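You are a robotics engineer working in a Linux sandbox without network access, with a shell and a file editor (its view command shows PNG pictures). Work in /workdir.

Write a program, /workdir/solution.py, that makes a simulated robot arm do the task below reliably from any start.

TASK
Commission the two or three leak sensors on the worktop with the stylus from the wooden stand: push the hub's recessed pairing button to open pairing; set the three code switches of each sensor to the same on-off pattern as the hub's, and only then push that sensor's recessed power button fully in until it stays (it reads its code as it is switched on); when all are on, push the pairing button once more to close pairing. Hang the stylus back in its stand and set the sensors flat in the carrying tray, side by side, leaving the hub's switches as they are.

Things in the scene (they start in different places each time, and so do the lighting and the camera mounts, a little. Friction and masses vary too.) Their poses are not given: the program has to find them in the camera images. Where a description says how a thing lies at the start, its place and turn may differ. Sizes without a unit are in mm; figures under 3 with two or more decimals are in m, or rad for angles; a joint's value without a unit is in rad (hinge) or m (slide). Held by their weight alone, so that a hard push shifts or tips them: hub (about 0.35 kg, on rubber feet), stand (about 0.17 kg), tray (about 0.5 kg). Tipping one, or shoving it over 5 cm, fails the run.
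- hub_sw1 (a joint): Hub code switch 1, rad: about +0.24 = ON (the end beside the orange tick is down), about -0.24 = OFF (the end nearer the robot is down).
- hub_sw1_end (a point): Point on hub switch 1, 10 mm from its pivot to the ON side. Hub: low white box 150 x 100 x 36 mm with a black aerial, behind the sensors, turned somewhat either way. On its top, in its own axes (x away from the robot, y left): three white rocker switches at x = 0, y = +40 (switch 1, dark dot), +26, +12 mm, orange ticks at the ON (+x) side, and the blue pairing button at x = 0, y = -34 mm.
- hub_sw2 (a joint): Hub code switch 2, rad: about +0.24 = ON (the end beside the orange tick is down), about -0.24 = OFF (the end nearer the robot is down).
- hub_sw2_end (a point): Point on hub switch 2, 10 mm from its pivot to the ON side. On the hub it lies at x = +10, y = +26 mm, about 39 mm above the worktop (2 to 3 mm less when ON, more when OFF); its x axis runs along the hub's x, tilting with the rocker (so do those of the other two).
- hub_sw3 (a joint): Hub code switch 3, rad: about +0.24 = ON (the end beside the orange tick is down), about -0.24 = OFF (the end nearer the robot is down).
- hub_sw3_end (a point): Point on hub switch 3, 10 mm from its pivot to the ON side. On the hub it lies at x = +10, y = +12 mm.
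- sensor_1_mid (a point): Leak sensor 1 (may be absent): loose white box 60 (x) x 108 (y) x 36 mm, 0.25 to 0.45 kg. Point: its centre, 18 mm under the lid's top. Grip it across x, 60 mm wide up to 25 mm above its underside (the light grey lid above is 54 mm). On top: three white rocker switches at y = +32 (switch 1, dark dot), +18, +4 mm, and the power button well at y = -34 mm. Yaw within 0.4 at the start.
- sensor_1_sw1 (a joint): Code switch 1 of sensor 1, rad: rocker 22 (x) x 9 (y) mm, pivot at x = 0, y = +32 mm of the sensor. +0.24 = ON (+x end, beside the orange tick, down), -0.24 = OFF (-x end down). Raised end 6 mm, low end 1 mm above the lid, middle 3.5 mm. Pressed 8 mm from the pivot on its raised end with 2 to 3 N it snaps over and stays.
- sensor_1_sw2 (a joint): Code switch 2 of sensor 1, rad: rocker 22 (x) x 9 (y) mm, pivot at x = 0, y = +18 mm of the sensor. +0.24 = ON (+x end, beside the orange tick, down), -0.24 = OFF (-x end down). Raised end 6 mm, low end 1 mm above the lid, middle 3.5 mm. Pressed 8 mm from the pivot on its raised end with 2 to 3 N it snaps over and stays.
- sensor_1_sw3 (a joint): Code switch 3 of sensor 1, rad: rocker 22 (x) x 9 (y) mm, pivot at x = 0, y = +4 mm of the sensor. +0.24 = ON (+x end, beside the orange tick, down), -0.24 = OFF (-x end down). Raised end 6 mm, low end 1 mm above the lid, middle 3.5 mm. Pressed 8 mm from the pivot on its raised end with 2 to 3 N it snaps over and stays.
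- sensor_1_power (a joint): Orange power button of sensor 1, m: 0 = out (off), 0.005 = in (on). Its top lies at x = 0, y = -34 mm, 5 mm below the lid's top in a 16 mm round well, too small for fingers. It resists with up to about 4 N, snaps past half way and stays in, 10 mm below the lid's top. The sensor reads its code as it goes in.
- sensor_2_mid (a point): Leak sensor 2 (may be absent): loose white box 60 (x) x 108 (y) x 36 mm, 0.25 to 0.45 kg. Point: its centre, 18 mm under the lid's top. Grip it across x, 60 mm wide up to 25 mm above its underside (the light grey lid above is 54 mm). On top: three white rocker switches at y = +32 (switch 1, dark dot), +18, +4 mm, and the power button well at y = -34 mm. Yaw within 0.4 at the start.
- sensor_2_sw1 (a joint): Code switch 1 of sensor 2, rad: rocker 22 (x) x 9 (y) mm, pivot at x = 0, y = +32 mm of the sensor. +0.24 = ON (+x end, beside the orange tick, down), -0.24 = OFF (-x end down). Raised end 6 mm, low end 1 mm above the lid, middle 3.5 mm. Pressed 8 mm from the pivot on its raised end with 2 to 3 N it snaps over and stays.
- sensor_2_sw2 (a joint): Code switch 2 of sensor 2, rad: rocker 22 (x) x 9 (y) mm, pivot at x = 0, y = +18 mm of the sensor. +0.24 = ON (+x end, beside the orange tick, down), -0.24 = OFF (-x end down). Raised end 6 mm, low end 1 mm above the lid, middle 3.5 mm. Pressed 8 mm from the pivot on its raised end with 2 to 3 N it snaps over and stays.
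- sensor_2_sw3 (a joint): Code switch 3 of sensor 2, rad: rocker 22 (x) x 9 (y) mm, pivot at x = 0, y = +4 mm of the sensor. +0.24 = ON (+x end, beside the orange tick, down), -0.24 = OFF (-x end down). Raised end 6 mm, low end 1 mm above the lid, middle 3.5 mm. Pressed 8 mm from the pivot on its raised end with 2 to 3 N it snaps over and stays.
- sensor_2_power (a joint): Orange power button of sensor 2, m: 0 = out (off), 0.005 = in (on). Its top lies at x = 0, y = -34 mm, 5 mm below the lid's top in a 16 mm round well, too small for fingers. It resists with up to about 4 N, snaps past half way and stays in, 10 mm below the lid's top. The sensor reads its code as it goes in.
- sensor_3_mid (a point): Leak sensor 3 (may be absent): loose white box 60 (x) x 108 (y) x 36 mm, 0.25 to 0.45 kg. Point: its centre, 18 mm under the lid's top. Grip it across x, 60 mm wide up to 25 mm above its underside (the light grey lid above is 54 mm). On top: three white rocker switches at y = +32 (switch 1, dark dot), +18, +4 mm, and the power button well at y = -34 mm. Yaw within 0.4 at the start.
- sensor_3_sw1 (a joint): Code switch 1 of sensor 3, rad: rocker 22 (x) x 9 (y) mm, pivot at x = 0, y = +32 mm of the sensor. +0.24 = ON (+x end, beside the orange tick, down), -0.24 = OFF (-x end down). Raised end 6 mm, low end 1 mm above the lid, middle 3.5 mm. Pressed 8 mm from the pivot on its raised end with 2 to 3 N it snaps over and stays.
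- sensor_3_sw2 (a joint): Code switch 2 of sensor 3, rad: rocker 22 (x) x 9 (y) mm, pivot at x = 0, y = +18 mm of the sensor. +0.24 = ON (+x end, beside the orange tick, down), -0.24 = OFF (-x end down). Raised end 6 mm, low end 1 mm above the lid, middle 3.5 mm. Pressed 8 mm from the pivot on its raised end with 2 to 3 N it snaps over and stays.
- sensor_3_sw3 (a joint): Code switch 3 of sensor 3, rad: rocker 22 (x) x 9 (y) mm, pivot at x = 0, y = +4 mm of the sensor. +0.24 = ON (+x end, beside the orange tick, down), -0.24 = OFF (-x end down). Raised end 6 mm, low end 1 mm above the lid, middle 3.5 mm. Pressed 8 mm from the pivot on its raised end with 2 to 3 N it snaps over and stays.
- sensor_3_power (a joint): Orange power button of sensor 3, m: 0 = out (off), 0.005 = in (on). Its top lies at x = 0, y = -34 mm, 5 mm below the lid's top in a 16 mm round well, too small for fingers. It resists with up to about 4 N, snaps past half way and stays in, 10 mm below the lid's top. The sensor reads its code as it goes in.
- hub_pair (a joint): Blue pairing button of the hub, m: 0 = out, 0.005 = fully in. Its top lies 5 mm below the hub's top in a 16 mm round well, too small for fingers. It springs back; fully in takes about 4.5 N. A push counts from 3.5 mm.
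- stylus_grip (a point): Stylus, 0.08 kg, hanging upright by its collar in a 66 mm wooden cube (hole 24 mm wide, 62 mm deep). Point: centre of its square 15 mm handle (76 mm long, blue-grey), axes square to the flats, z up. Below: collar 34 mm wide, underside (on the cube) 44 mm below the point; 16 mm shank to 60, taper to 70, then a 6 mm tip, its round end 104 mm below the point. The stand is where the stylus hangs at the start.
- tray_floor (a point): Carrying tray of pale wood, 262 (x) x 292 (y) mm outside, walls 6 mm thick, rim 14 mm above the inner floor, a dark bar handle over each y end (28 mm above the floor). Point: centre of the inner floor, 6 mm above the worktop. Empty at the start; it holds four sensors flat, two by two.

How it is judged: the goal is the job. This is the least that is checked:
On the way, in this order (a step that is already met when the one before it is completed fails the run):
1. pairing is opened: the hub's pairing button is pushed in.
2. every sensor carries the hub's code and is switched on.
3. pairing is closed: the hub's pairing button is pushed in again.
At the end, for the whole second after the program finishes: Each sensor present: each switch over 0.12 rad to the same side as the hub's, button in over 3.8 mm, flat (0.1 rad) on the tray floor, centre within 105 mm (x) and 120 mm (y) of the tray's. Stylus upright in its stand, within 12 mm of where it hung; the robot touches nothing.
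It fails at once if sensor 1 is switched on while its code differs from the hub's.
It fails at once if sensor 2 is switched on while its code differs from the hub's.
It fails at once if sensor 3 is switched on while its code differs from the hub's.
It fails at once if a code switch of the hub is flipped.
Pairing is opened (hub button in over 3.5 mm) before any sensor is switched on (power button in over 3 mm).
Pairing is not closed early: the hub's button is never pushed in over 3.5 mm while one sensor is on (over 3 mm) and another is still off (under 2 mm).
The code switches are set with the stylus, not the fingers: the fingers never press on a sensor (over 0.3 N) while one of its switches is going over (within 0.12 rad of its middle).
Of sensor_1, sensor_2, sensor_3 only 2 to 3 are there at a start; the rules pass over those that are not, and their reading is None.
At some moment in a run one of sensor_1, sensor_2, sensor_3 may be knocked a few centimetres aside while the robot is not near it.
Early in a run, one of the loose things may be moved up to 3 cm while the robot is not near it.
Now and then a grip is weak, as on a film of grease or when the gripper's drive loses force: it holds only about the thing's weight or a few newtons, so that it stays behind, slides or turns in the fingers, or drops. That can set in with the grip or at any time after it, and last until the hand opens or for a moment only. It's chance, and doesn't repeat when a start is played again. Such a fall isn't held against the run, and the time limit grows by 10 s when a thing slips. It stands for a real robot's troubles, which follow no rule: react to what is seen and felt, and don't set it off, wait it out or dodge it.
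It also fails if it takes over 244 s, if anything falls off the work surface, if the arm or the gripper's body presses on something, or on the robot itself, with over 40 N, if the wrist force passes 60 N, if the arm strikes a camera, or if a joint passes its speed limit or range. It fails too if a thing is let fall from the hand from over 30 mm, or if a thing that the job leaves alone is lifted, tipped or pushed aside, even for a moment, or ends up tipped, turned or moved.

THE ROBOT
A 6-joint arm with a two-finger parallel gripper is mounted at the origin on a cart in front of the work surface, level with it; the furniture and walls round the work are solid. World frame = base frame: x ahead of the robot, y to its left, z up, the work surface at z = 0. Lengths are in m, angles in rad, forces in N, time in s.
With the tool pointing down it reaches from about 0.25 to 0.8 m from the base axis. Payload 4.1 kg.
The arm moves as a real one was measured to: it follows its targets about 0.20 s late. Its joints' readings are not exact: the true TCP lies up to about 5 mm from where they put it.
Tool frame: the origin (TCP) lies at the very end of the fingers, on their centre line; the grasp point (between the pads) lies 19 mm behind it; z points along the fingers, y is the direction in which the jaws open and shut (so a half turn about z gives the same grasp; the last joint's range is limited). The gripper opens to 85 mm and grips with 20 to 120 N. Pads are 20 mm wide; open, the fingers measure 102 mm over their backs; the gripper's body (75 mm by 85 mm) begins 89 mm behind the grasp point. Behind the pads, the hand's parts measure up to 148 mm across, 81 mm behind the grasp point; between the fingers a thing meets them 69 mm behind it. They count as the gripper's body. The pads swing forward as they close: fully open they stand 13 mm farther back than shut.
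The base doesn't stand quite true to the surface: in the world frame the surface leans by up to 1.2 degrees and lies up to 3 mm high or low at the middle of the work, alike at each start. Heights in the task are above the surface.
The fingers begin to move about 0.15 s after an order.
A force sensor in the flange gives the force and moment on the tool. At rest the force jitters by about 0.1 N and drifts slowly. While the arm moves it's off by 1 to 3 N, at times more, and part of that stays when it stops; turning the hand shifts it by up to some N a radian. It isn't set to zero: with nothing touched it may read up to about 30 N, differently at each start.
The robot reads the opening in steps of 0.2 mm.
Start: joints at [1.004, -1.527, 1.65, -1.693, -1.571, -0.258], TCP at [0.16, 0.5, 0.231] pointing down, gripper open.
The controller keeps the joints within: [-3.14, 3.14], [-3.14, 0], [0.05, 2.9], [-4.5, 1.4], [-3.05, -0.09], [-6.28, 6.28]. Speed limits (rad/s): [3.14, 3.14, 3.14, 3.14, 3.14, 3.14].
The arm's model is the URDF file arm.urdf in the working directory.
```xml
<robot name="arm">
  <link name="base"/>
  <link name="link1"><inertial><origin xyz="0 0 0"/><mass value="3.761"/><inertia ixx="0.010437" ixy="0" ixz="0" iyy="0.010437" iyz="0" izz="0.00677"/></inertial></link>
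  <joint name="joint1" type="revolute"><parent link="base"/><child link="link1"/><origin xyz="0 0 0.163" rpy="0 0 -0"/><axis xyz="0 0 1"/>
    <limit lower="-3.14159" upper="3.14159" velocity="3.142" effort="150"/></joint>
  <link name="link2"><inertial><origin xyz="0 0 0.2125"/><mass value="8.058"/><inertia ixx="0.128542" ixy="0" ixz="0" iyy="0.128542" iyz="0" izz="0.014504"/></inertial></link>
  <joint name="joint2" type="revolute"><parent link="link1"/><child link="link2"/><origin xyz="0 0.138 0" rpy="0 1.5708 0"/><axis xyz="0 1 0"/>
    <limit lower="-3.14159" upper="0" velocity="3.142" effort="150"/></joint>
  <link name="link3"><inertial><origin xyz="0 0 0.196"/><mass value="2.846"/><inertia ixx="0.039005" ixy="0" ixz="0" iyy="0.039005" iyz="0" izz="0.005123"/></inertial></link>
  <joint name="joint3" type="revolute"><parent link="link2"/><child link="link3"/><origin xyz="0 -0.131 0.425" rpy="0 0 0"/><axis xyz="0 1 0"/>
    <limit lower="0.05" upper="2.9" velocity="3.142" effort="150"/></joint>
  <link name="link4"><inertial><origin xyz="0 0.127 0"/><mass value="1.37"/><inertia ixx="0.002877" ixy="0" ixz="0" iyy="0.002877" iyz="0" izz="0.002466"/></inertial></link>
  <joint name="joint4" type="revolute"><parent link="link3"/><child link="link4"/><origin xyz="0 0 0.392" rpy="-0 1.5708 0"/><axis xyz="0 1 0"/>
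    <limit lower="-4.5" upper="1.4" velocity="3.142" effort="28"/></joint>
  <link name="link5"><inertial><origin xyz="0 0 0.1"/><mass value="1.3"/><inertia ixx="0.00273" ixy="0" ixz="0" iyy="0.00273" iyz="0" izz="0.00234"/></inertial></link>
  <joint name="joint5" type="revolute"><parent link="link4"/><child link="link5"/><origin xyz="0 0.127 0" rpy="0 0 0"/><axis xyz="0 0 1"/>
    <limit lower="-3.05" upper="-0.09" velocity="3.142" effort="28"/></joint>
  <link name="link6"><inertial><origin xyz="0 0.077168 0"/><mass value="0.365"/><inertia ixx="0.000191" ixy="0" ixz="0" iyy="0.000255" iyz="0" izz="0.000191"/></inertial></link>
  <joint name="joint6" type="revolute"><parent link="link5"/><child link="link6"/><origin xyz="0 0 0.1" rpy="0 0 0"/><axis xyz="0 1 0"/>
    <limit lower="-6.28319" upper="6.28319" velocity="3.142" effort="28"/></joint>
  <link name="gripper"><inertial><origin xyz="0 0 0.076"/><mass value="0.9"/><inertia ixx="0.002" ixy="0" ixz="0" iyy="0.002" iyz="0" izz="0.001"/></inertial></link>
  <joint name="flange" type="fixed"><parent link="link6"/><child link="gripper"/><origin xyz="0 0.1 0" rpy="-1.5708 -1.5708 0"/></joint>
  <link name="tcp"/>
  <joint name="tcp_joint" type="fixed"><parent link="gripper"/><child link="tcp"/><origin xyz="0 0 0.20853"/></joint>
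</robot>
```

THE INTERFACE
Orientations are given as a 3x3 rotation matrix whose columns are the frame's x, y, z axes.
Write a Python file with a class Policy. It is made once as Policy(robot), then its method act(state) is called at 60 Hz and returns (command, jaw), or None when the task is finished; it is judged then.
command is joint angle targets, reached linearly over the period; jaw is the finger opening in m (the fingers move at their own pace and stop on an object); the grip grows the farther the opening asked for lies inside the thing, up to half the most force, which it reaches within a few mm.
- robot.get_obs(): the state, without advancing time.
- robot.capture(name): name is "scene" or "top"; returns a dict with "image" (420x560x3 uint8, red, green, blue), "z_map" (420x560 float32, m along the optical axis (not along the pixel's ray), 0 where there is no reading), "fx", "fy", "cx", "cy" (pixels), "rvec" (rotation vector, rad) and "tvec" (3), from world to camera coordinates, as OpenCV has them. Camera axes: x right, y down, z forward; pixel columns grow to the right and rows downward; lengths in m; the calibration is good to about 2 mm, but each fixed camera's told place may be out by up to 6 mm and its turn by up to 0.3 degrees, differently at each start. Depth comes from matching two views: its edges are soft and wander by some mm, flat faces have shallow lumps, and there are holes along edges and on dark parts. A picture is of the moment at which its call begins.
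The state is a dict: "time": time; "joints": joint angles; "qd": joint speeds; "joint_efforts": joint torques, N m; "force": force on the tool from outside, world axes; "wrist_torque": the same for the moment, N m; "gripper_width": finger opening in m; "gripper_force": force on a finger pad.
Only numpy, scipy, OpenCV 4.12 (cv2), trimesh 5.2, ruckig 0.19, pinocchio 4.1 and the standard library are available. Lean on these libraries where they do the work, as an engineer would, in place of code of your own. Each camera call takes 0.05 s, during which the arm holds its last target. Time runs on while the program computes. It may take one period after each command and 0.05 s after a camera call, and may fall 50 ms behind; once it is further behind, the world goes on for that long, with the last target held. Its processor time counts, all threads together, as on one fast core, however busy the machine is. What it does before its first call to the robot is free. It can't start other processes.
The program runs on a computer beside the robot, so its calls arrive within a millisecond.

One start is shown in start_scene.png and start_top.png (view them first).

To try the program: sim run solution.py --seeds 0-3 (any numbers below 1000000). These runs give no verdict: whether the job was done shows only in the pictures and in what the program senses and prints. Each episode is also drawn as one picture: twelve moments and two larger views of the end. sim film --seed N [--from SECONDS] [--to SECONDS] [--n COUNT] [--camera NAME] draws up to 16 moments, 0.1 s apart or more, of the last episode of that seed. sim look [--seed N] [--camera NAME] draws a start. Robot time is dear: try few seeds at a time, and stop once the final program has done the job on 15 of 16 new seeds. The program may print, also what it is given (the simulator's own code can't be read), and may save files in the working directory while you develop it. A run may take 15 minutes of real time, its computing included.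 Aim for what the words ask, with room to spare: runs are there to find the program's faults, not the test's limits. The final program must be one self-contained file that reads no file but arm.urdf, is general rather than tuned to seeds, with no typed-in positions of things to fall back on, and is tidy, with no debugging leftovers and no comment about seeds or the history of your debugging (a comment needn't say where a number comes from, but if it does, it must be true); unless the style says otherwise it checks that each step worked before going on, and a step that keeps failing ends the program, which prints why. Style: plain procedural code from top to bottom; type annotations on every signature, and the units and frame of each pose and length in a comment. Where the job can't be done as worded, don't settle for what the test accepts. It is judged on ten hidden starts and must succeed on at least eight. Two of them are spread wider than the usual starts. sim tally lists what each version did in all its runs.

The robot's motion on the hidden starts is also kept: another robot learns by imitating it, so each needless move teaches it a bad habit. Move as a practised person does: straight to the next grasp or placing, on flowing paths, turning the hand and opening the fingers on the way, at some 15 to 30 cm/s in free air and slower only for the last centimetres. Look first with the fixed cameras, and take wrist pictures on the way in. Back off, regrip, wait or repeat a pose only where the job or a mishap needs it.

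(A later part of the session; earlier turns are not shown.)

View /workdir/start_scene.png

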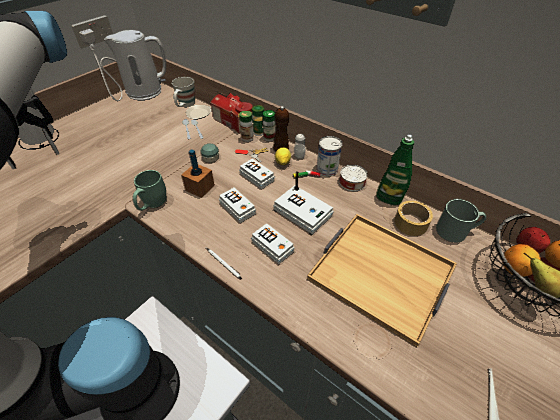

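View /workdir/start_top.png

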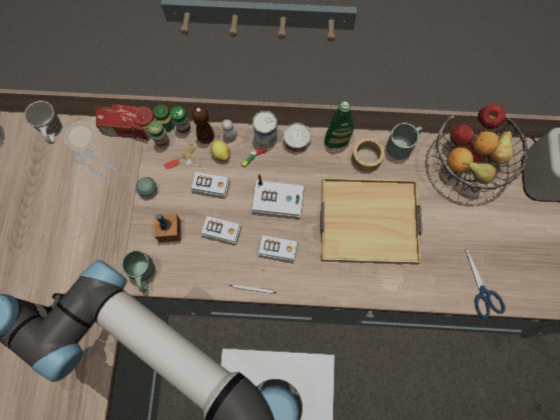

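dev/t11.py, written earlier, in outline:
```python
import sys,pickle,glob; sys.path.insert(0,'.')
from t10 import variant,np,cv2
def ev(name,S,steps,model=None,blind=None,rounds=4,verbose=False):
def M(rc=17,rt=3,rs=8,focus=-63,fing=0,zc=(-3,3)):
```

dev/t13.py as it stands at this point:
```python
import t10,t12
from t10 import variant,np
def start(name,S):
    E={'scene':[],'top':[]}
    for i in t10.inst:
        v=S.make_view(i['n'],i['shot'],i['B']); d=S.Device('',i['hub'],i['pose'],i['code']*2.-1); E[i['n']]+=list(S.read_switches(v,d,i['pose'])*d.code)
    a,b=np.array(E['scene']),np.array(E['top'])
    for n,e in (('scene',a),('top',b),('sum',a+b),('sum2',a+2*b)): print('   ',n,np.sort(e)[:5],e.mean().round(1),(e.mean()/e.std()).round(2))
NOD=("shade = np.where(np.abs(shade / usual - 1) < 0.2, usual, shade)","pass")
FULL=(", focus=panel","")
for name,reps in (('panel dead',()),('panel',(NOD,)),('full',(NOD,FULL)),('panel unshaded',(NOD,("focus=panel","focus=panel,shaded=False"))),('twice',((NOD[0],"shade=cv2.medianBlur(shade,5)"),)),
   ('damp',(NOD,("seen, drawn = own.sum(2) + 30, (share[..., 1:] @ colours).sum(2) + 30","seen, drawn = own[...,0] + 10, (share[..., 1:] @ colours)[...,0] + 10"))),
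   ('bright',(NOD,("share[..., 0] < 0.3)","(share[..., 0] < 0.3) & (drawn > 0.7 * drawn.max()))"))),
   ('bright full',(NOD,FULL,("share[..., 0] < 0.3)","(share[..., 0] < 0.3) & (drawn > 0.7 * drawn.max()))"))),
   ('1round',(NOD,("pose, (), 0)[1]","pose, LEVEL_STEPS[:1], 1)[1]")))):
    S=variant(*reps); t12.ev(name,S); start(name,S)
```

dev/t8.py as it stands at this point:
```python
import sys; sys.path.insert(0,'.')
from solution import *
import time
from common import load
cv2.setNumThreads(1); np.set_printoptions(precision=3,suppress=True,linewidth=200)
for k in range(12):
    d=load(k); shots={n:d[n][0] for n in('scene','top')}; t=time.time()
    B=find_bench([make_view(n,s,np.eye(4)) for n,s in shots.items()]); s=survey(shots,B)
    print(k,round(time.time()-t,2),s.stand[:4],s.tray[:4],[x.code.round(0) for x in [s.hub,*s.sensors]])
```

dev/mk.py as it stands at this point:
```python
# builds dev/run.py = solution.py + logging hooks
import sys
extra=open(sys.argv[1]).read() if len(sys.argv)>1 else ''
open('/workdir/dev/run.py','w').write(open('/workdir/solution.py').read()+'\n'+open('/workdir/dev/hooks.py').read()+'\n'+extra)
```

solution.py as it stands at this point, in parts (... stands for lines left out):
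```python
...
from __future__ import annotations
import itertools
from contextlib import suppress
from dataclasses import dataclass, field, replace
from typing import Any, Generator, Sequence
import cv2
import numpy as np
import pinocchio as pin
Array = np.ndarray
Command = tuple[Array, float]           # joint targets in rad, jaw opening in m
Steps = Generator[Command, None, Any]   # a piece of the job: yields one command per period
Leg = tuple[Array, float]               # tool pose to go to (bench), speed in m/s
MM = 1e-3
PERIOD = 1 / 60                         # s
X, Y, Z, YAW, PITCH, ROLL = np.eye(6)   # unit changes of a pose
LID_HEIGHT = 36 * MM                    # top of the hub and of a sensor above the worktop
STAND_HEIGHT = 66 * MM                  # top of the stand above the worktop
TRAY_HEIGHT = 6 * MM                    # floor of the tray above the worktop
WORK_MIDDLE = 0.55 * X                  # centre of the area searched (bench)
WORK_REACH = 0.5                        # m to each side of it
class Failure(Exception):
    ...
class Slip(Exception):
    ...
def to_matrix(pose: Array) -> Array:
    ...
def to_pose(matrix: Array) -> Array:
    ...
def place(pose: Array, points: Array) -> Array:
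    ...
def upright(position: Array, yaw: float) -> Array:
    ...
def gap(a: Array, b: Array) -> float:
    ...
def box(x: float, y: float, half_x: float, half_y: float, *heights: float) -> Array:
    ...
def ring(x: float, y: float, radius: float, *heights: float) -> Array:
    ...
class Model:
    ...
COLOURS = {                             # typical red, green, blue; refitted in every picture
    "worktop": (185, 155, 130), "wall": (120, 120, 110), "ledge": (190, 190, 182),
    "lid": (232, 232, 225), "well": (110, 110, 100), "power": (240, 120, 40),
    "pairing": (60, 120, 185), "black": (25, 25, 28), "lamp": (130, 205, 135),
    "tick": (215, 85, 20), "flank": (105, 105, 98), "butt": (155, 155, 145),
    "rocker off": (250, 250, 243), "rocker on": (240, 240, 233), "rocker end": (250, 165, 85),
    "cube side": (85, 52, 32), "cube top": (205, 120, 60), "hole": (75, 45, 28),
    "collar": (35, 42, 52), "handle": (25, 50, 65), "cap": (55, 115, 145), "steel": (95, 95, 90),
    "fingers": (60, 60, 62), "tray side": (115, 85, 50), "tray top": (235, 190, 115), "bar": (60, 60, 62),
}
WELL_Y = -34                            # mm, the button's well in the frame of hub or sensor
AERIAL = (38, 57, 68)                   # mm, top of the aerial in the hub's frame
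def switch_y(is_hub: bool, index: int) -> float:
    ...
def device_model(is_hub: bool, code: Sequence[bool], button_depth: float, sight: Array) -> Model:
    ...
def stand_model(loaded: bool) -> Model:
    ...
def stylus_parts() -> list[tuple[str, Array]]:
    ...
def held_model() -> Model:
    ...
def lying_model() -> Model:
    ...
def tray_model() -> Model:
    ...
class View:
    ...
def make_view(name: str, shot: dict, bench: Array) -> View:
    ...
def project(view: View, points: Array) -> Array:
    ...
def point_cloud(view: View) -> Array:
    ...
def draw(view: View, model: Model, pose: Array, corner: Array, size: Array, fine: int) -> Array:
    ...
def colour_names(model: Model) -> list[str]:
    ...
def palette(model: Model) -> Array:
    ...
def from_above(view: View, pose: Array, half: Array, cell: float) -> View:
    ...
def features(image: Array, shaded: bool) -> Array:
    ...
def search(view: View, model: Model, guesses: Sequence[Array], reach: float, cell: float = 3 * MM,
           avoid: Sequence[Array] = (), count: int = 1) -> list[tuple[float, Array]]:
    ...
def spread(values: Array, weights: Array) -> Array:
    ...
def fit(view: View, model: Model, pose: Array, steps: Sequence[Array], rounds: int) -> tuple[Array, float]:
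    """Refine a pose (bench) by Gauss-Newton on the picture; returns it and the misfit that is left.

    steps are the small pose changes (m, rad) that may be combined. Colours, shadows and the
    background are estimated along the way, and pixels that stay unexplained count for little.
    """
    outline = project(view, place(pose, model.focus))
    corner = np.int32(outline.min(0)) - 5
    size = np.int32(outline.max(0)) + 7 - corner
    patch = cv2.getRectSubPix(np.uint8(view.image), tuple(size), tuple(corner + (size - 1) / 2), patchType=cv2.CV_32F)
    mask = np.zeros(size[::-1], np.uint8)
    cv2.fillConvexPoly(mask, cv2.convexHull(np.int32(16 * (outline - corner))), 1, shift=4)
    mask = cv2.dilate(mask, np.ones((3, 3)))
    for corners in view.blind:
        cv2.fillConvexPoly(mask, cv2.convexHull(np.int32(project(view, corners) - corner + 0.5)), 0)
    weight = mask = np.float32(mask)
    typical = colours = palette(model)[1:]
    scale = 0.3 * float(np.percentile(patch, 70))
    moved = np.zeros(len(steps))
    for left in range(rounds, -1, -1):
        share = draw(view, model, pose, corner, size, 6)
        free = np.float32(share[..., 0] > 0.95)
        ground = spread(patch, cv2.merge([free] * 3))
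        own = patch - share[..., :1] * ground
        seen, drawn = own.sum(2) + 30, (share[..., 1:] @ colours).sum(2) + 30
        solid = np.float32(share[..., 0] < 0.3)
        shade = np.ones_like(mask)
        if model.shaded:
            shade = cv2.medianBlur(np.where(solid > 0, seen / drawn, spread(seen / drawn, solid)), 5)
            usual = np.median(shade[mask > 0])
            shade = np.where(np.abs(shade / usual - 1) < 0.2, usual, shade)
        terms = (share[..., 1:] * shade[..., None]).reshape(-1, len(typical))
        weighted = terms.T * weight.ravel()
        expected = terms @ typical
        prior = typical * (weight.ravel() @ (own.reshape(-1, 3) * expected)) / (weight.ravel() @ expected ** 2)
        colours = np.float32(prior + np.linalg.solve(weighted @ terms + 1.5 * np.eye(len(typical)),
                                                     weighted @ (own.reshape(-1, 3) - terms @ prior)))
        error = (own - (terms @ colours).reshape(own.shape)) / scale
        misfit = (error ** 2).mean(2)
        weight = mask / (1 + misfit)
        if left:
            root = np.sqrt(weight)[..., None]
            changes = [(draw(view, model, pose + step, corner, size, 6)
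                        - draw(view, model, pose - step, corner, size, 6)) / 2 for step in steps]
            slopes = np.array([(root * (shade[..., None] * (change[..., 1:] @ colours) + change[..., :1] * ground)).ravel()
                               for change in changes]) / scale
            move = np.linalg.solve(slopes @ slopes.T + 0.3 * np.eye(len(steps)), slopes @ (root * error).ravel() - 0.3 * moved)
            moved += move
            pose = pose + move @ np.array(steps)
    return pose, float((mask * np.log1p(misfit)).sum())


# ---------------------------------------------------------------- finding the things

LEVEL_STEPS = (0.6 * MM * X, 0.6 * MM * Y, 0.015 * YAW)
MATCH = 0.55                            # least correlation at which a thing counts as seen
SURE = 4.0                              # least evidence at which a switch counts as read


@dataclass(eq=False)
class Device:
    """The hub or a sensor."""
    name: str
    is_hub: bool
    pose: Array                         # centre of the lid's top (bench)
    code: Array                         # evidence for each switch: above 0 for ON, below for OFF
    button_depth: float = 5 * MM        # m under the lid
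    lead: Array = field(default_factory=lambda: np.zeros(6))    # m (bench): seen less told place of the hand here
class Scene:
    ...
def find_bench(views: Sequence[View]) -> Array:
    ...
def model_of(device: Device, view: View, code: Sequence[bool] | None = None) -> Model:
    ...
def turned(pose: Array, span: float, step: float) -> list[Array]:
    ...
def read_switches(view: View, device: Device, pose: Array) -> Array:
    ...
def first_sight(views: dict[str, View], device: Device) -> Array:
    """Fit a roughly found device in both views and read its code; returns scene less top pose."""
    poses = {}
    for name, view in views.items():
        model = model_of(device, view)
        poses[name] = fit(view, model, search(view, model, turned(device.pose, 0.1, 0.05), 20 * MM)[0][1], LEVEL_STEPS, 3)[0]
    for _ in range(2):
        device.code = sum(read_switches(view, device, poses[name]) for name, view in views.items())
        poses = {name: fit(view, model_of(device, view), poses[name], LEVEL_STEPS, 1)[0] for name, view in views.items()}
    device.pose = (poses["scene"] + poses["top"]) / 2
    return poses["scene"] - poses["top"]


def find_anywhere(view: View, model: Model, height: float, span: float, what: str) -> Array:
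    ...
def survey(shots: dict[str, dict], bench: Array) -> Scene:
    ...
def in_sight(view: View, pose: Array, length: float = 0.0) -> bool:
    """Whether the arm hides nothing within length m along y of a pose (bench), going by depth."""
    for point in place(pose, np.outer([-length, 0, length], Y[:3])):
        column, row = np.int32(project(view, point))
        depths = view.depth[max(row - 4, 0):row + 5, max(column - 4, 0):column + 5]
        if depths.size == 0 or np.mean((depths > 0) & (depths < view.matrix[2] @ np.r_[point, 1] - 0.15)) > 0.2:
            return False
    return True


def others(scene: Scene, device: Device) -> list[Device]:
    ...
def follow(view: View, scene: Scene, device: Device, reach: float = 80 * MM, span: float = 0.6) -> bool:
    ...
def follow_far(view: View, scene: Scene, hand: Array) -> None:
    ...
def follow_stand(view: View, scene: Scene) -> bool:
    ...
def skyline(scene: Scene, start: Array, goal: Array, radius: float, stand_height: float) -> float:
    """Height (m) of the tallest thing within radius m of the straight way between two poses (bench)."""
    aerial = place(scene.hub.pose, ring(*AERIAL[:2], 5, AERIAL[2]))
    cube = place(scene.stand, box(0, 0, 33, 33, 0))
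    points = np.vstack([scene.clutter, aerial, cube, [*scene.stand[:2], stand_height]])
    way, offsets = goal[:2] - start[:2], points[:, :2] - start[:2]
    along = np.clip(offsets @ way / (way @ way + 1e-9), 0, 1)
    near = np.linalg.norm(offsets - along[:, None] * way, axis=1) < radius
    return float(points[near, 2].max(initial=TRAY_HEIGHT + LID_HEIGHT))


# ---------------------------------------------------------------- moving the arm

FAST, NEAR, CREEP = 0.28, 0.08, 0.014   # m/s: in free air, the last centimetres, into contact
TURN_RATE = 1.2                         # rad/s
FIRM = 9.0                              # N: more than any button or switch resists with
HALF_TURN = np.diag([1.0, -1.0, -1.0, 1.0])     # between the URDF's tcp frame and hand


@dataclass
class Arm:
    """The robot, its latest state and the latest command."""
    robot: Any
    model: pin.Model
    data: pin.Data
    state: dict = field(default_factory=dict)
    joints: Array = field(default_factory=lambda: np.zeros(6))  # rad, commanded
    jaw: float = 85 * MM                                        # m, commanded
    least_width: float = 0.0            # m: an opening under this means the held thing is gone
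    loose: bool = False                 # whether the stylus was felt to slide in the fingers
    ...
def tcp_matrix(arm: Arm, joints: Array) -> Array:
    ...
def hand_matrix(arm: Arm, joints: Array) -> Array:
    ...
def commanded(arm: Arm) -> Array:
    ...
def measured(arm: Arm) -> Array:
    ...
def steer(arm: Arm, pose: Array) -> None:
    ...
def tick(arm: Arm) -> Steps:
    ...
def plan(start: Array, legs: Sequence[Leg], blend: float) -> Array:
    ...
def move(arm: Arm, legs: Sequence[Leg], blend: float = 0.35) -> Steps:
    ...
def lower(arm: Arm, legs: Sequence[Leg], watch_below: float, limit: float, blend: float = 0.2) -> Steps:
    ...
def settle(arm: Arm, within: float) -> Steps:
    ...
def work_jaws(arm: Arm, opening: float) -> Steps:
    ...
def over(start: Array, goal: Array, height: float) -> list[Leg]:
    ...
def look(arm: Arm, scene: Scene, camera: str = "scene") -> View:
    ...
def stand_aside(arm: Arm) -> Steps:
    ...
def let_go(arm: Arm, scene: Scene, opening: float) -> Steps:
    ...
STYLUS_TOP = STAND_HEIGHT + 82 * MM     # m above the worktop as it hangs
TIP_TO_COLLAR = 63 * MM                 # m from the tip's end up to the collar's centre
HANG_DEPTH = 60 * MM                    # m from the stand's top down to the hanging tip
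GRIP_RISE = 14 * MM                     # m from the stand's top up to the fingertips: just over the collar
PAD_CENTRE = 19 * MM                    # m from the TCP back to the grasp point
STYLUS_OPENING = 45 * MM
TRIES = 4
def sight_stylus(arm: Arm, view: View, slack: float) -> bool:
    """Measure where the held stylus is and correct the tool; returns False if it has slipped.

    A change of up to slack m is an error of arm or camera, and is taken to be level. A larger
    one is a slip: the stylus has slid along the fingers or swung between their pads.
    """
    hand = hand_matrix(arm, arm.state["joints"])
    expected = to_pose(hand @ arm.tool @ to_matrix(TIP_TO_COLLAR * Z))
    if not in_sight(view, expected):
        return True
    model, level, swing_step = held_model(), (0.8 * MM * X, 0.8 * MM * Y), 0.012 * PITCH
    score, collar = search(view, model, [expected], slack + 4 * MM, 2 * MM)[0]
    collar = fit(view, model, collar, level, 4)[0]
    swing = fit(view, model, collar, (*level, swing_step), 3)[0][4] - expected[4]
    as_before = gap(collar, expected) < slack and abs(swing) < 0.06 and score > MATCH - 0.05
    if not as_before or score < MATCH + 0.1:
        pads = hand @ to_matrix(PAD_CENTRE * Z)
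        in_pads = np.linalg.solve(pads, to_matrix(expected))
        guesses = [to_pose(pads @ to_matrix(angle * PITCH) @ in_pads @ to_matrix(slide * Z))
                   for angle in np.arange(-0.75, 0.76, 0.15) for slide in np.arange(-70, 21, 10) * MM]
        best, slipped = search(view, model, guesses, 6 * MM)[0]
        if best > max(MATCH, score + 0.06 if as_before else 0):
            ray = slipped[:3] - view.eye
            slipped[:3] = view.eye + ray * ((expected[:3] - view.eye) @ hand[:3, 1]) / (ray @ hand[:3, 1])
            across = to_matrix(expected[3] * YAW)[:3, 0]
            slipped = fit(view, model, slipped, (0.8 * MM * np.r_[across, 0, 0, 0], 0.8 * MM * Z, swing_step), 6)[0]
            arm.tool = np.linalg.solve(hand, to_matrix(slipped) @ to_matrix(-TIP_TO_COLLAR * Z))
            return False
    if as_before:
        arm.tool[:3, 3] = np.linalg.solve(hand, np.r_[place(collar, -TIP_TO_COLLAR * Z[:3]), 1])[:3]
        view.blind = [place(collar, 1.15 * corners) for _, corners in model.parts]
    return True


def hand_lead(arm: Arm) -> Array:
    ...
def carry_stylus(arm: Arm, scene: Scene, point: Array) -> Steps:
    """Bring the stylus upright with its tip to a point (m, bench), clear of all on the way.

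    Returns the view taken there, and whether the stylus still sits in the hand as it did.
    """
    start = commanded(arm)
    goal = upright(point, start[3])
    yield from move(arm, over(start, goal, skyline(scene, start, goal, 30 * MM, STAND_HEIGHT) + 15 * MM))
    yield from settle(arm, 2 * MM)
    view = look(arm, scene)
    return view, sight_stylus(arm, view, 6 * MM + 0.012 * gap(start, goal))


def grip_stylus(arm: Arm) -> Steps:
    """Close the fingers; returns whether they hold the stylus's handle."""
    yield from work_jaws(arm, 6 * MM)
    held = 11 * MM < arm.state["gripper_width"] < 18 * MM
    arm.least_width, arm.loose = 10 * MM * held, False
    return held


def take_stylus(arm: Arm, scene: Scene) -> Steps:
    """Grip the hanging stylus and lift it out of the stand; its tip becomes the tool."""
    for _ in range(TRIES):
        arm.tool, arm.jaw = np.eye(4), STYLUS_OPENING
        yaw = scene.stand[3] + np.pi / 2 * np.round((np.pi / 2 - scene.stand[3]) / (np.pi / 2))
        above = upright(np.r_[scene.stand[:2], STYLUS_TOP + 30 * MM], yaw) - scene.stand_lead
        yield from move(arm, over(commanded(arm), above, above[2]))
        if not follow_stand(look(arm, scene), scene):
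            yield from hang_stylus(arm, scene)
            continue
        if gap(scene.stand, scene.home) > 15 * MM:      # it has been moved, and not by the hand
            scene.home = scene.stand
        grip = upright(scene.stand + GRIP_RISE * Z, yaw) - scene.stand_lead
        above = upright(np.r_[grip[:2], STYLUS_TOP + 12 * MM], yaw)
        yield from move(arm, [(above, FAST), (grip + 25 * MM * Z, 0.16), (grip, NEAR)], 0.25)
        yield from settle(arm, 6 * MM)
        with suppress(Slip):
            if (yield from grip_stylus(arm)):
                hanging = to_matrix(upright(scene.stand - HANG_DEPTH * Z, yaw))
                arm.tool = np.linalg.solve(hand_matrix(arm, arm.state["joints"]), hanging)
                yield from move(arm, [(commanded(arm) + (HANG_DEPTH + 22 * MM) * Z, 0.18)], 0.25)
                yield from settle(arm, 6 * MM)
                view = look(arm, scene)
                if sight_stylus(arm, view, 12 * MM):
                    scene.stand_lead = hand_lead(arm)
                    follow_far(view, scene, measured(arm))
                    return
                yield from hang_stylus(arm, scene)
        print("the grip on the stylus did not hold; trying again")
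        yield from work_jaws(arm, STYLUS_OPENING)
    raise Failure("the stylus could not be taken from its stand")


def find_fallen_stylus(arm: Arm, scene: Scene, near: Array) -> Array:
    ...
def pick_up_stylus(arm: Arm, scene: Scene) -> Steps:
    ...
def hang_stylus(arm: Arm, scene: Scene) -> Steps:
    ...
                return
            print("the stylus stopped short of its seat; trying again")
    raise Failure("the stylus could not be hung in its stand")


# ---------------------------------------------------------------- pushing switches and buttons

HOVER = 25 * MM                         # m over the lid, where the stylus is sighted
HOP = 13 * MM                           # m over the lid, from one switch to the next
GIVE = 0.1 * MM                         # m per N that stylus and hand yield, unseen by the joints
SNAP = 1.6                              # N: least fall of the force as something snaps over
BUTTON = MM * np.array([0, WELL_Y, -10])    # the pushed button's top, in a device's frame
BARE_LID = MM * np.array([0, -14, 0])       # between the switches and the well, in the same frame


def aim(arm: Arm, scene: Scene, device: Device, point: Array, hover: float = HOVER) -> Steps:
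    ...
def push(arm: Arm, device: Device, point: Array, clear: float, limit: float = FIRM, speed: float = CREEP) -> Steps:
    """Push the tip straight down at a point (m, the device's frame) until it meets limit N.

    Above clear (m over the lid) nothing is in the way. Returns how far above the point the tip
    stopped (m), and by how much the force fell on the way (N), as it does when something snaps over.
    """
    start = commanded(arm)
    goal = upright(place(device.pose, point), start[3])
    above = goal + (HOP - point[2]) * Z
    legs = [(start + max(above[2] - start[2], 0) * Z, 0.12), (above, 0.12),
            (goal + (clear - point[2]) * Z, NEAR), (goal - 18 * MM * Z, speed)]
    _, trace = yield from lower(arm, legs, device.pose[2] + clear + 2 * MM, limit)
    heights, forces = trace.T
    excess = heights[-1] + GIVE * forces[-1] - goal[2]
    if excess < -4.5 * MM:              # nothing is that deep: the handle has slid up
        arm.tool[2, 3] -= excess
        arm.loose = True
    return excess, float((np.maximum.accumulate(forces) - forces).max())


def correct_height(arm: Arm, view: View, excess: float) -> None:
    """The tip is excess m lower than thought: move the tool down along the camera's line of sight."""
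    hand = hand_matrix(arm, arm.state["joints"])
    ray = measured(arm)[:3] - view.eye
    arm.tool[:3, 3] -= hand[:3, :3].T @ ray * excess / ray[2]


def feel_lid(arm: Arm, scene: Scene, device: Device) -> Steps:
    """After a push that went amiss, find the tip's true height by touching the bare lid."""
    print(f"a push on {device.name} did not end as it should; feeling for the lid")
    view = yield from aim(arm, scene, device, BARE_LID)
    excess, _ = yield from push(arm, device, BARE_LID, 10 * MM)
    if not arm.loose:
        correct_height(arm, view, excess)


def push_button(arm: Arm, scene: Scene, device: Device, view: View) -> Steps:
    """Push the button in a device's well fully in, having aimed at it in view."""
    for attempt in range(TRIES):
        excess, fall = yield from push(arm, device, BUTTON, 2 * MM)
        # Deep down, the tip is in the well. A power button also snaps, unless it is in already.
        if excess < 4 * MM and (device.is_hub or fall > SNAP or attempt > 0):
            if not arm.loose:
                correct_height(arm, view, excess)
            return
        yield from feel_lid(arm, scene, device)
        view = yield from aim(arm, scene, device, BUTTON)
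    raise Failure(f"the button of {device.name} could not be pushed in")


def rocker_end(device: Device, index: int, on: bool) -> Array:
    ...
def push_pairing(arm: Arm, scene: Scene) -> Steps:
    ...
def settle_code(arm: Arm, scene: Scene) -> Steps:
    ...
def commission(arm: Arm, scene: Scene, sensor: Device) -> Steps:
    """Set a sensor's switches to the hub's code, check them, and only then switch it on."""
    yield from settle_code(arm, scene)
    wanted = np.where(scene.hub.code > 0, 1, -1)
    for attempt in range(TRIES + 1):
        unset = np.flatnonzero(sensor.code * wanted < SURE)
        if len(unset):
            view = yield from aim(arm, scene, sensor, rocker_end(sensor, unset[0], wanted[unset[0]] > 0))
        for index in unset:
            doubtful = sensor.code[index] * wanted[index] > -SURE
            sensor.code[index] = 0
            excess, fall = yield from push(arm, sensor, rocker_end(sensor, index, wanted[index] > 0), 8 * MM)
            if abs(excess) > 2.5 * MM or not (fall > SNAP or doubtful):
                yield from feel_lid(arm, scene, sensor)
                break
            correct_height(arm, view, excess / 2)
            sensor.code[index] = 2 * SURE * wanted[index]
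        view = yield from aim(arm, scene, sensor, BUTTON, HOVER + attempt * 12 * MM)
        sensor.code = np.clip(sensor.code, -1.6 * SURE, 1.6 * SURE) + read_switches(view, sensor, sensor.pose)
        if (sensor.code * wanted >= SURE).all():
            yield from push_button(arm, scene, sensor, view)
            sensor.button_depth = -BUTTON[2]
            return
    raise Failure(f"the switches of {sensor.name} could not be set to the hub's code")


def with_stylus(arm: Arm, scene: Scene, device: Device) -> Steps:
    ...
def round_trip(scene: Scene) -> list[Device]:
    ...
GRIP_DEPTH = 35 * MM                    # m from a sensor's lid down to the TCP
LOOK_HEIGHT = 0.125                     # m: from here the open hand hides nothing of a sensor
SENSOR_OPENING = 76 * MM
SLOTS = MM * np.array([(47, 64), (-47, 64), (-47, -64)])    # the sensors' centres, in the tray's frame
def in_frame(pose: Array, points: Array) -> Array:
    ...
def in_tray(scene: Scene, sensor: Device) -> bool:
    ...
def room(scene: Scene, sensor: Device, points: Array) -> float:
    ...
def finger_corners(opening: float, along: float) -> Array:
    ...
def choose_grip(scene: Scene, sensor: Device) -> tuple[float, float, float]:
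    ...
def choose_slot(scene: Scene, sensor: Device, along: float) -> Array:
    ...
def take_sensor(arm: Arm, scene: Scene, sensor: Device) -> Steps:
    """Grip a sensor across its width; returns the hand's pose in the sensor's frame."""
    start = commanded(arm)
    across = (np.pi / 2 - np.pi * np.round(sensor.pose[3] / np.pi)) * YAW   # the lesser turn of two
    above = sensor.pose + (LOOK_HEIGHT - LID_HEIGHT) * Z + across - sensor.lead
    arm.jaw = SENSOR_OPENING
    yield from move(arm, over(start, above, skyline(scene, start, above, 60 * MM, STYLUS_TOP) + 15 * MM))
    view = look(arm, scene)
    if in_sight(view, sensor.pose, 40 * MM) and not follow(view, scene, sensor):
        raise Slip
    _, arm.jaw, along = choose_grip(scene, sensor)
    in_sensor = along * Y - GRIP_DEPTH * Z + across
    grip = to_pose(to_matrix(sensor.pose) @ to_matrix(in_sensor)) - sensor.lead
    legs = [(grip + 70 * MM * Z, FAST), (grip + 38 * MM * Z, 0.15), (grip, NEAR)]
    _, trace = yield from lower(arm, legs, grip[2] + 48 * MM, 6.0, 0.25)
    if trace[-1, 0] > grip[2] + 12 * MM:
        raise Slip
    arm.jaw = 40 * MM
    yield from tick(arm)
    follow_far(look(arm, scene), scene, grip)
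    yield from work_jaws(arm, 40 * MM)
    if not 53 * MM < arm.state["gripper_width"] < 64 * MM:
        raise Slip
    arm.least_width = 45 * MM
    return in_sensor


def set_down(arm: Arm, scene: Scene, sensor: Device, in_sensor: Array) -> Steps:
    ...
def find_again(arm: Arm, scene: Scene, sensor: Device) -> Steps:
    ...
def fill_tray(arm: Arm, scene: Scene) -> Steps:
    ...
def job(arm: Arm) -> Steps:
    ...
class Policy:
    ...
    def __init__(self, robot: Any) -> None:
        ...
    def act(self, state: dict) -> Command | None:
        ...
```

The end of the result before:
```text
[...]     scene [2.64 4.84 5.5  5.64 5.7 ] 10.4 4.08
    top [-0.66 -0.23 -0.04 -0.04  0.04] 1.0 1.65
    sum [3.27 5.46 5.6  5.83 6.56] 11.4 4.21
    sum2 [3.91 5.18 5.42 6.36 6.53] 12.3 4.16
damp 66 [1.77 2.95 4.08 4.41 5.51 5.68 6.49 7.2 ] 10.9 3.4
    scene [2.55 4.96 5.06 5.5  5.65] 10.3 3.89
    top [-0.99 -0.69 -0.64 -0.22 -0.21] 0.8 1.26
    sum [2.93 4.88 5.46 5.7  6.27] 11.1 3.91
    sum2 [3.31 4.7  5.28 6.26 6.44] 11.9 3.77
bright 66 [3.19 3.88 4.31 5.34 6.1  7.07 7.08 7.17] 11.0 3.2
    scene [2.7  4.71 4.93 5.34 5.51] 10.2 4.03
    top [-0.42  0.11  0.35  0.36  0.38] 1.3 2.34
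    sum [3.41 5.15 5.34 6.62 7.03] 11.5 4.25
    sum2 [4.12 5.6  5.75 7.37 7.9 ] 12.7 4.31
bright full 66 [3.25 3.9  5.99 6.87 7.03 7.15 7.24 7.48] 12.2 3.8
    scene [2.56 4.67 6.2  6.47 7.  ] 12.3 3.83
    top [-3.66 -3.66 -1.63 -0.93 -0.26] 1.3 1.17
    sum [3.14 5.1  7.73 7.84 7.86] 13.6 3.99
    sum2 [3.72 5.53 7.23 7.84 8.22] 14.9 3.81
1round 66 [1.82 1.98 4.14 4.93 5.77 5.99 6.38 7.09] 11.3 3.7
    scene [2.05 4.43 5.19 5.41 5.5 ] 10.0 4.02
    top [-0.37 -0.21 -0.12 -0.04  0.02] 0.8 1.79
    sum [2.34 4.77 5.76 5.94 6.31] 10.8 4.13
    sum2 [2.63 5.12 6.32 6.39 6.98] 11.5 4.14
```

```bash
cd /workdir; python - <<'E'
s=open('solution.py').read()
def rep(a,b):
    global s
    assert s.count(a)==1,(s.count(a),a); s=s.replace(a,b)
def between(a,b,new):
    global s
    i=s.index(a); j=s.index(b,i); s=s[:i]+new+s[j:]
between("def fit(","# ---------------------------------------------------------------- finding",'''def cut_out(view: View, model: Model, pose: Array) -> tuple[Array, Array, Array]:
    """The window around a model at a pose (bench): its corner pixel, its image, and 1 where it counts."""
    outline = project(view, place(pose, model.focus))
    corner = np.int32(outline.min(0)) - 5
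    size = np.int32(outline.max(0)) + 7 - corner
    rows, columns = np.ix_(*(np.clip(corner[axis] + np.arange(size[axis]), 0, view.depth.shape[1 - axis] - 1)
                             for axis in (1, 0)))
    mask = np.zeros(size[::-1], np.uint8)
    cv2.fillConvexPoly(mask, cv2.convexHull(np.int32(16 * (outline - corner))), 1, shift=4)
    mask = cv2.dilate(mask, np.ones((3, 3)))
    for corners in view.blind:
        cv2.fillConvexPoly(mask, cv2.convexHull(np.int32(project(view, corners) - corner + 0.5)), 0)
    hidden = cv2.dilate(np.uint8(behind_arm(view, view.depth[rows, columns], pose)), np.ones((5, 5)))
    return corner, view.image[rows, columns], np.float32(mask * (1 - hidden)) + 1e-6


def behind_arm(view: View, depths: Array, pose: Array) -> Array:
    """Which depths (m) lie so far in front of a pose (bench) that they must be the arm's."""
    return (depths > 0) & (depths < view.matrix[2] @ np.r_[pose[:3], 1] - 0.15)


def shadow(seen: Array, drawn: Array, solid: Array) -> Array:
    """Light on each pixel relative to a drawing, judged by the bright ones among the solid pixels."""
    ratio = (seen.sum(2) + 30) / (drawn.sum(2) + 30)
    trust = solid * (drawn.sum(2) / drawn.sum(2).max()) ** 4
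    return cv2.medianBlur(np.where(trust > 0.25, ratio, spread(ratio, trust)), 5)


def fit(view: View, model: Model, pose: Array, steps: Sequence[Array], rounds: int) -> tuple[Array, float]:
    """Refine a pose (bench) by Gauss-Newton on the picture; returns it and the misfit that is left.

    steps are the small pose changes (m, rad) that may be combined. Colours, shadows and the
    background are estimated along the way, and pixels that stay unexplained count for little.
    """
    corner, patch, mask = cut_out(view, model, pose)
    size = mask.shape[::-1]
    typical = colours = palette(model)[1:]
    scale = 0.3 * float(np.percentile(patch, 70)) + 1
    weight, moved = mask, np.zeros(len(steps))
    for left in range(rounds, -1, -1):
        share = draw(view, model, pose, corner, size, 6)
        ground = spread(patch, cv2.merge([np.float32(share[..., 0] > 0.95)] * 3))
        own = patch - share[..., :1] * ground
        shade = shadow(own, share[..., 1:] @ colours, share[..., 0] < 0.3) if model.shaded else np.ones_like(mask)
        terms, seen = (share[..., 1:] * shade[..., None]).reshape(-1, len(typical)), own.reshape(-1, 3)
        weighted, expected = terms.T * weight.ravel(), terms @ typical
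        prior = typical * (weight.ravel() @ (seen * expected)) / (weight.ravel() @ expected ** 2 + 1e-6)
        colours = np.float32(prior + np.linalg.solve(weighted @ terms + 1.5 * np.eye(len(typical)),
                                                     weighted @ (seen - terms @ prior)))
        error = (seen - terms @ colours).reshape(own.shape) / scale
        misfit = (error ** 2).mean(2)
        weight = mask / (1 + misfit)
        if left:
            root = np.sqrt(weight)[..., None]
            changes = [draw(view, model, pose + step, corner, size, 6) - draw(view, model, pose - step, corner, size, 6)
                       for step in steps]
            slopes = np.array([(root * (shade[..., None] * (change[..., 1:] @ colours) + change[..., :1] * ground)).ravel()
                               for change in changes]) / (2 * scale)
            amounts = np.linalg.solve(slopes @ slopes.T + 0.3 * np.eye(len(steps)),
                                      slopes @ (root * error).ravel() - 0.3 * moved)
            moved, pose = moved + amounts, pose + amounts @ np.array(steps)
    return pose, float((mask * np.log1p(misfit)).sum())


''')
rep("np.mean((depths > 0) & (depths < view.matrix[2] @ np.r_[point, 1] - 0.15)) > 0.2","behind_arm(view, depths, point).mean() > 0.2")
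rep('''        device.code = sum(read_switches(view, device, poses[name]) for name, view in views.items())
''','''        device.code = sum(weight * read_switches(views[name], device, poses[name])
                          for name, weight in (("scene", 1), ("top", 2)))   # blur makes top's misfits small
''')
rep('''    lead: Array = field(''','''    hover: float = 25 * MM              # m over the lid, where the stylus is sighted
    lead: Array = field(''')
rep("HOVER = 25 * MM                         # m over the lid, where the stylus is sighted\n","")
between("def aim(","def push(",'''def aim(arm: Arm, scene: Scene, device: Device, point: Array) -> Steps:
    """Hover over a point (m, the device's frame) and sight stylus and device; returns the view."""
    if arm.loose or arm.state["gripper_force"] < WEAK:
        raise Slip
    for _ in range(TRIES + 1):
        before = device.pose
        view, held = yield from carry_stylus(arm, scene, place(device.pose, np.r_[point[:2], device.hover]))
        if not held:
            raise Slip
        if in_sight(view, device.pose):
            if not follow(view, scene, device) and not follow(view, scene, device, 0.2, np.pi / 2):
                raise Failure(f"{device.name} is not to be seen")
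        elif device.hover < 0.1:        # the wrist is in the way, and moves out of it as it rises
            device.hover += 50 * MM
            continue
        if gap(device.pose, before) < 10 * MM:
            device.lead = hand_lead(arm)
            follow_far(view, scene, device.pose)
            return view
    raise Failure(f"{device.name} does not stay in its place")


''')
rep("    for attempt in range(TRIES + 1):\n        unset","    for _ in range(TRIES + 1):\n        unset")
rep("BUTTON, HOVER + attempt * 12 * MM)","BUTTON)")
rep('''            sensor.button_depth = -BUTTON[2]
            return
''','''            sensor.button_depth = -BUTTON[2]
            return
        sensor.hover += 12 * MM         # for a fresh view, with the shadows elsewhere
''')
rep("if abs(excess) > 2.5 * MM or not (fall > SNAP or doubtful):","if not (fall > SNAP and abs(excess) < 3.5 * MM or doubtful and abs(excess) < 1.5 * MM):")
rep("correct_height(arm, view, excess / 2)","correct_height(arm, view, 0.7 * excess)")
rep('''    arm.tool[:3, 3] -= hand[:3, :3].T @ ray * excess / ray[2]
''','''    arm.tool[:3, 3] -= hand[:3, :3].T @ ray * excess / ray[2]
    arm.touches.append(np.r_[hand[:2, 3], arm.tool[2, 3]])
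''')
rep('''    if not arm.loose:
        correct_height(arm, view, excess)


def push_button''','''    if not arm.loose:
        arm.touches = []
        correct_height(arm, view, excess)


def push_button''')
rep('''    loose: bool = False ''','''    touches: list[Array] = field(default_factory=list)  # m: x, y (bench) and the tool's z (hand) felt there
    loose: bool = False ''')
rep('''    goal = upright(point, start[3])
    yield from move(arm, over(start, goal, skyline(scene, start, goal, 30 * MM''','''    goal = upright(point, start[3])
    if len(arm.touches) > 1:            # the heights felt so far lie on a slightly sloping plane
        touches = np.array(arm.touches)
        terms = np.c_[touches[:, :2] - point[:2], np.ones(len(touches))]
        arm.tool[2, 3] = np.linalg.solve(terms.T @ terms + np.diag([0.01, 0.01, 0]), terms.T @ touches[:, 2])[2]
    yield from move(arm, over(commanded(arm), goal, skyline(scene, start, goal, 30 * MM''')
rep("arm.least_width, arm.loose = 10 * MM * held, False","arm.least_width, arm.loose, arm.touches = 10 * MM * held, False, []")
rep('''hand_matrix(arm, arm.state["joints"]), hanging)
''','''hand_matrix(arm, arm.state["joints"]), hanging)
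                arm.touches = [np.r_[grip[:2], arm.tool[2, 3]]]
''')
rep('''@ to_matrix(-TIP_TO_COLLAR * Z))
            return False''','''@ to_matrix(-TIP_TO_COLLAR * Z))
            arm.touches = []
            return False''')
rep("        arm.loose = True\n","        arm.loose, arm.touches = True, []\n")
rep("HALF_TURN = ","WEAK = 35.0                             # N on a pad: a sound grip reads about 60\nHALF_TURN = ")
rep('''    if not 53 * MM < arm.state["gripper_width"] < 64 * MM:''','''    if not 53 * MM < arm.state["gripper_width"] < 64 * MM or arm.state["gripper_force"] < WEAK:''')
rep('''held = 11 * MM < arm.state["gripper_width"] < 18 * MM''','''held = 11 * MM < arm.state["gripper_width"] < 18 * MM and arm.state["gripper_force"] > WEAK''')
open('solution.py','w').write(s)
E
python - <<'E'
s=open('/workdir/dev/t13.py').read(); s=s[:s.index('NOD=')]+"S=variant(); t12.ev('',S); start('',S)\nimport t11; t11.ev('sty',S,t11.T,lambda S:S.held_model())\n"; open('/workdir/dev/t13.py','w').write(s)
E
OMP_NUM_THREADS=1 python dev/t13.py;  OMP_NUM_THREADS=1 python dev/t8.py | cut -c1-200
cat > dev/x_drop.py <<'E'
# dev test: doubt all the hub's switches once; then lay the stylus down on the worktop and recover
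_sv2=survey
def survey(*a):
    s=_sv2(*a); print('true hub',s.hub.code); s.hub.code=s.hub.code*np.array([.05,-.05,1]); return s
_sc=settle_code; _n=[0]
def settle_code(arm,scene):
    yield from _sc(arm,scene); print('hub code',scene.hub.code); _n[0]+=1
    if _n[0]==2:
        c=[np.array([x,y,0.]) for x in np.arange(.42,.62,.02) for y in np.arange(-.05,.3,.02)]
        p=max(c,key=lambda p:min(gap(p,d.pose) for d in [scene.hub,*scene.sensors]+[Device('',0,scene.stand,0)]))
        yield from carry_stylus(arm,scene,p+[0,0,.06])
        a=np.random.default_rng(int(scene.stand[0]*1e5)).uniform(-.3,.3,2)
        yield from move(arm,[(np.r_[p[:2],.006,commanded(arm)[3],a[0]+np.sign(a[0])*.2,a[1]],.1)]); yield from settle(arm,.002)
        yield from work_jaws(arm,.085); yield from move(arm,[(commanded(arm)+.07*Z,.2)]); print(_t(),'dropped'); raise Slip
_ff=find_fallen_stylus
def find_fallen_stylus(*a):
    r=_ff(*a); print(_t(),'fallen',_pm(r),_last['all']); return r
E
python dev/mk.py dev/x_drop.py; time sim run dev/run.py --seeds 7,9 > out.txt; cat out.txt
```

```text
 66 [1.73 3.66 4.02 5.34 6.54 6.74 6.82 6.92] 10.7 3.2
    scene [2.52 4.8  5.01 5.1  5.39] 10.0 3.98
    top [-0.27  0.08  0.24  0.37  0.38] 1.2 2.32
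    sum [3.04 5.29 5.53 6.48 6.53] 11.2 4.21
    sum2 [3.56 5.79 5.97 7.2  7.26] 12.4 4.29
sty rms [0.36 0.28] max [1.23 0.85] score [0.62 0.72 0.85] pitch [-0.01  0.01]
0 0.73 [ 0.466  0.418  0.066 -0.024] [ 0.49  -0.368  0.006 -0.05 ] [array([-12.,  11.,  11.]), array([ 13., -16.,  13.]), array([-15., -19., -14.]), array([ 15., -16., -17.])]
1 0.78 [ 0.507  0.406  0.066 -0.176] [ 0.532 -0.308  0.006 -0.   ] [array([12.,  8., 10.]), array([ 12., -16., -18.]), array([-12., -11.,  12.])]
2 0.77 [0.471 0.321 0.066 0.066] [ 0.486 -0.28   0.006 -0.083] [array([-12.,  11.,  14.]), array([ 14., -15., -15.]), array([ 15., -16.,  13.]), array([ 20., -18.,  16.])]
3 0.75 [0.456 0.337 0.066 1.35 ] [ 0.442 -0.338  0.006 -0.05 ] [array([11.,  9., 11.]), array([-15., -14.,  11.]), array([ 14., -16.,  12.]), array([ 13., -12.,  12.])]
4 0.85 [0.455 0.403 0.066 0.427] [ 0.488 -0.332  0.006 -0.   ] [array([14., 10., 12.]), array([ -9., -11.,  -9.]), array([-12., -13.,   9.]), array([ 11., -13., -13.])]
5 0.71 [0.455 0.329 0.066 0.414] [ 0.44  -0.254  0.006  0.05 ] [array([-10.,  11.,  -4.]), array([ 15., -11.,  10.]), array([-10., -16., -14.]), array([ 11., -17., -16.])]
6 0.85 [ 0.474  0.385  0.066 -0.345] [ 0.502 -0.32   0.006  0.05 ] [array([ 9.,  9., -9.]), array([ 9., -9.,  7.]), array([ 10., -15., -14.]), array([  9., -12., -15.])]
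7 0.77 [0.467 0.374 0.066 0.324] [ 0.478 -0.332  0.006 -0.   ] [array([-10.,  10., -11.]), array([ 12., -10., -13.]), array([ 13., -13.,  14.])]
8 0.75 [0.513 0.398 0.066 0.193] [ 0.502 -0.332  0.006  0.05 ] [array([-6., 10.,  8.]), array([  9., -12.,  -9.]), array([-13., -17.,  11.]), array([ 12., -10.,  10.])]
9 0.8 [0.457 0.386 0.066 0.36 ] [ 0.532 -0.308  0.006  0.05 ] [array([-12.,  13., -11.]), array([-10., -13.,  12.]), array([ 14., -14.,  16.])]
10 0.75 [ 0.484  0.377  0.066 -0.129] [ 0.488 -0.308  0.006 -0.083] [array([-14.,   9., -12.]), array([-12., -17.,  12.]), array([-12., -15.,   9.]), array([ 10., -13., -13.])]
11 0.79 [ 0.492  0.363  0.066 -0.052] [ 0.442 -0.304  0.006 -0.05 ] [array([10.,  6., 10.]), array([-11., -10., -12.]), array([ 17., -13., -11.]), array([-11., -17.,  17.])]
seed 7: stopped at 31.10 s: the arm or the gripper's body pressed on something with over 40 N (31.1 s, 1.35 s of it while the program computed)
  peaks (forces smoothed over 0.04 s; joint_speed as a share of its limit): {'wrist_N': 13.47, 'joint_speed': 0.82}
  printed:
    cam half diff [-3.3 -0.9] stand [466.8 373.8  66.   18.5] [1.3 0.2] tray [ 478. -332.    6.   -0.]
    the hub [587.1 -40.4  36.   -5. ] [ -9.8  10.2 -10.9]
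    sensor 1 [531.2 235.3  36.   -1.4] [ 11.7 -10.9 -14.5]
    sensor 2 [419.  115.5  36.    7.3] [ 12.6 -12.6  13.5]
    true hub [ -9.8  10.2 -10.9]
    2.6 stand True [0.51, 0.85] [-0.3 -0.3  3. ]
    4.8 stylus True [0.89] tool [  1.1  -4.2 -74.3] d [ 1.3 -3.  -0. ] pitch -0.3
    7.2 stylus True [0.8] tool [ -0.2  -1.6 -74.3] d [-1.2  2.6  0. ] pitch -0.1
    8.8 push the hub [  0. -34. -10.] excess -1.5 drop 1.2
    9.5 stylus True [0.8] tool [ -0.5  -0.2 -72.9] d [-0.2  0.1  0. ] pitch -0.2
    12.2 push the hub [-7.5 40.   1.7] excess 0.7 drop 0.7
    13.1 stylus True [0.81] tool [ -0.6  -0.3 -72.9] d [-0.1 -0.1 -0. ] pitch -0.3
    14.9 push the hub [-7.5 26.   1.7] excess 3.8 drop 0.7
    hub code [ -4.    4.  -10.9]
    16.6 stylus True [0.91] tool [  0.   -2.9 -73.9] d [ 0.6 -2.6 -0. ] pitch 0.0
    17.6 push sensor 1 [-7.5 32.   1.7] excess 0.3 drop 3.3
    18.8 push sensor 1 [ 7.5 18.   1.7] excess 0.2 drop 2.4
    19.6 stylus True [0.82] tool [  0.2  -3.1 -73.8] d [-0.   0.1  0. ] pitch 0.2
    19.6 read sensor 1 [-3.3  6.1 -8. ]
    21.2 push sensor 1 [  0. -34. -10.] excess 0.1 drop 7.3
    hub code [ -4.    4.  -10.9]
    22.8 stylus True [0.77] tool [ -0.7  -1.1 -73. ] d [-1.   2.2  0. ] pitch 0.6
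    25.1 dropped
    the stylus has slipped; taking it afresh
    the stylus has fallen; looking for it
    27.8 stand False [0.63, 0.35] [-4.5 11.8 20.1]
    27.9 fallen [366.2  17.7  17.  172.8   6.9   0. ] [0.76, 0.79, 0.82]
seed 9: ran (36.23 s, 0.94 s of it while the program computed)
  peaks (forces smoothed over 0.04 s; joint_speed as a share of its limit): {'wrist_N': 33.6, 'joint_speed': 0.49}
  printed:
    cam half diff [-4.3  2.1] stand [456.6 385.8  66.   21.1] [-0.   0.8] tray [ 531.8 -308.     6.     2.9]
    the hub [609.9  61.   36.    3.7] [-11.6  13.8 -10.7]
    sensor 1 [532.4 266.5  36.   22.7] [-10.  -12.6  12.5]
    sensor 2 [481.1 141.8  36.   20. ] [ 14.  -14.2  15.5]
    true hub [-11.6  13.8 -10.7]
    2.4 stand True [0.56, 0.88] [-0.1  0.1 -0.1]
    4.6 stylus True [0.92] tool [  1.2  -8.5 -74.3] d [ 0.4 -8.4 -0. ] pitch 0.0
    6.7 stylus True [0.89] tool [ -3.2  -6.5 -74.3] d [-4.4  1.9  0. ] pitch 0.1
    8.3 push the hub [  0. -34. -10.] excess -1.2 drop 0.7
    8.9 stylus True [0.89] tool [ -3.5  -5.4 -73.2] d [-0.1  0.1  0. ] pitch 0.3
    11.8 push the hub [-7.5 40.   1.7] excess 0.3 drop 0.5
    12.7 stylus True [0.88] tool [ -3.5  -5.5 -73.2] d [-0.  -0.2 -0. ] pitch 0.2
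    14.8 push the hub [-7.5 26.   1.7] excess 2.6 drop 0.5
    hub code [ -4.    4.  -10.7]
    16.3 stylus True [0.91] tool [ -0.4  -8.1 -73.9] d [ 3.1 -2.5 -0. ] pitch 0.5
    17.3 push sensor 1 [ 7.5 18.   1.7] excess 0.2 drop 3.0
    18.5 push sensor 1 [-7.5  4.   1.7] excess -0.3 drop 3.0
    19.3 stylus True [0.92] tool [ -1.1  -7.6 -73.8] d [-0.6  0.4  0. ] pitch -0.0
    19.3 read sensor 1 [ -9.   13.4 -10.9]
    20.8 push sensor 1 [  0. -34. -10.] excess -0.1 drop 7.0
    hub code [ -4.    4.  -10.7]
    22.6 stylus True [0.87] tool [ -4.1  -3.4 -73.2] d [-3.   4.1  0. ] pitch -0.0
    25.0 dropped
    the stylus has slipped; taking it afresh
    the stylus has fallen; looking for it
    27.7 stand False [0.64, 0.33] [1.9 4.  0.7]
    27.8 fallen [378.7   1.4  17.  141.4   6.9   0. ] [0.85, 0.8, 0.81]
    31.3 lower False z 8.3 F 0.1 w 36.0
    the stylus has fallen; looking for it
    stopped: the stand is not to be seen
    log 64555
seed 7 drawn, picture: /workdir/pics/film_26_7.png
seed 9 drawn, picture: /workdir/pics/film_26_9.png
2 run

real	1m50.568s
user	0m0.018s
sys	0m0.004s
```

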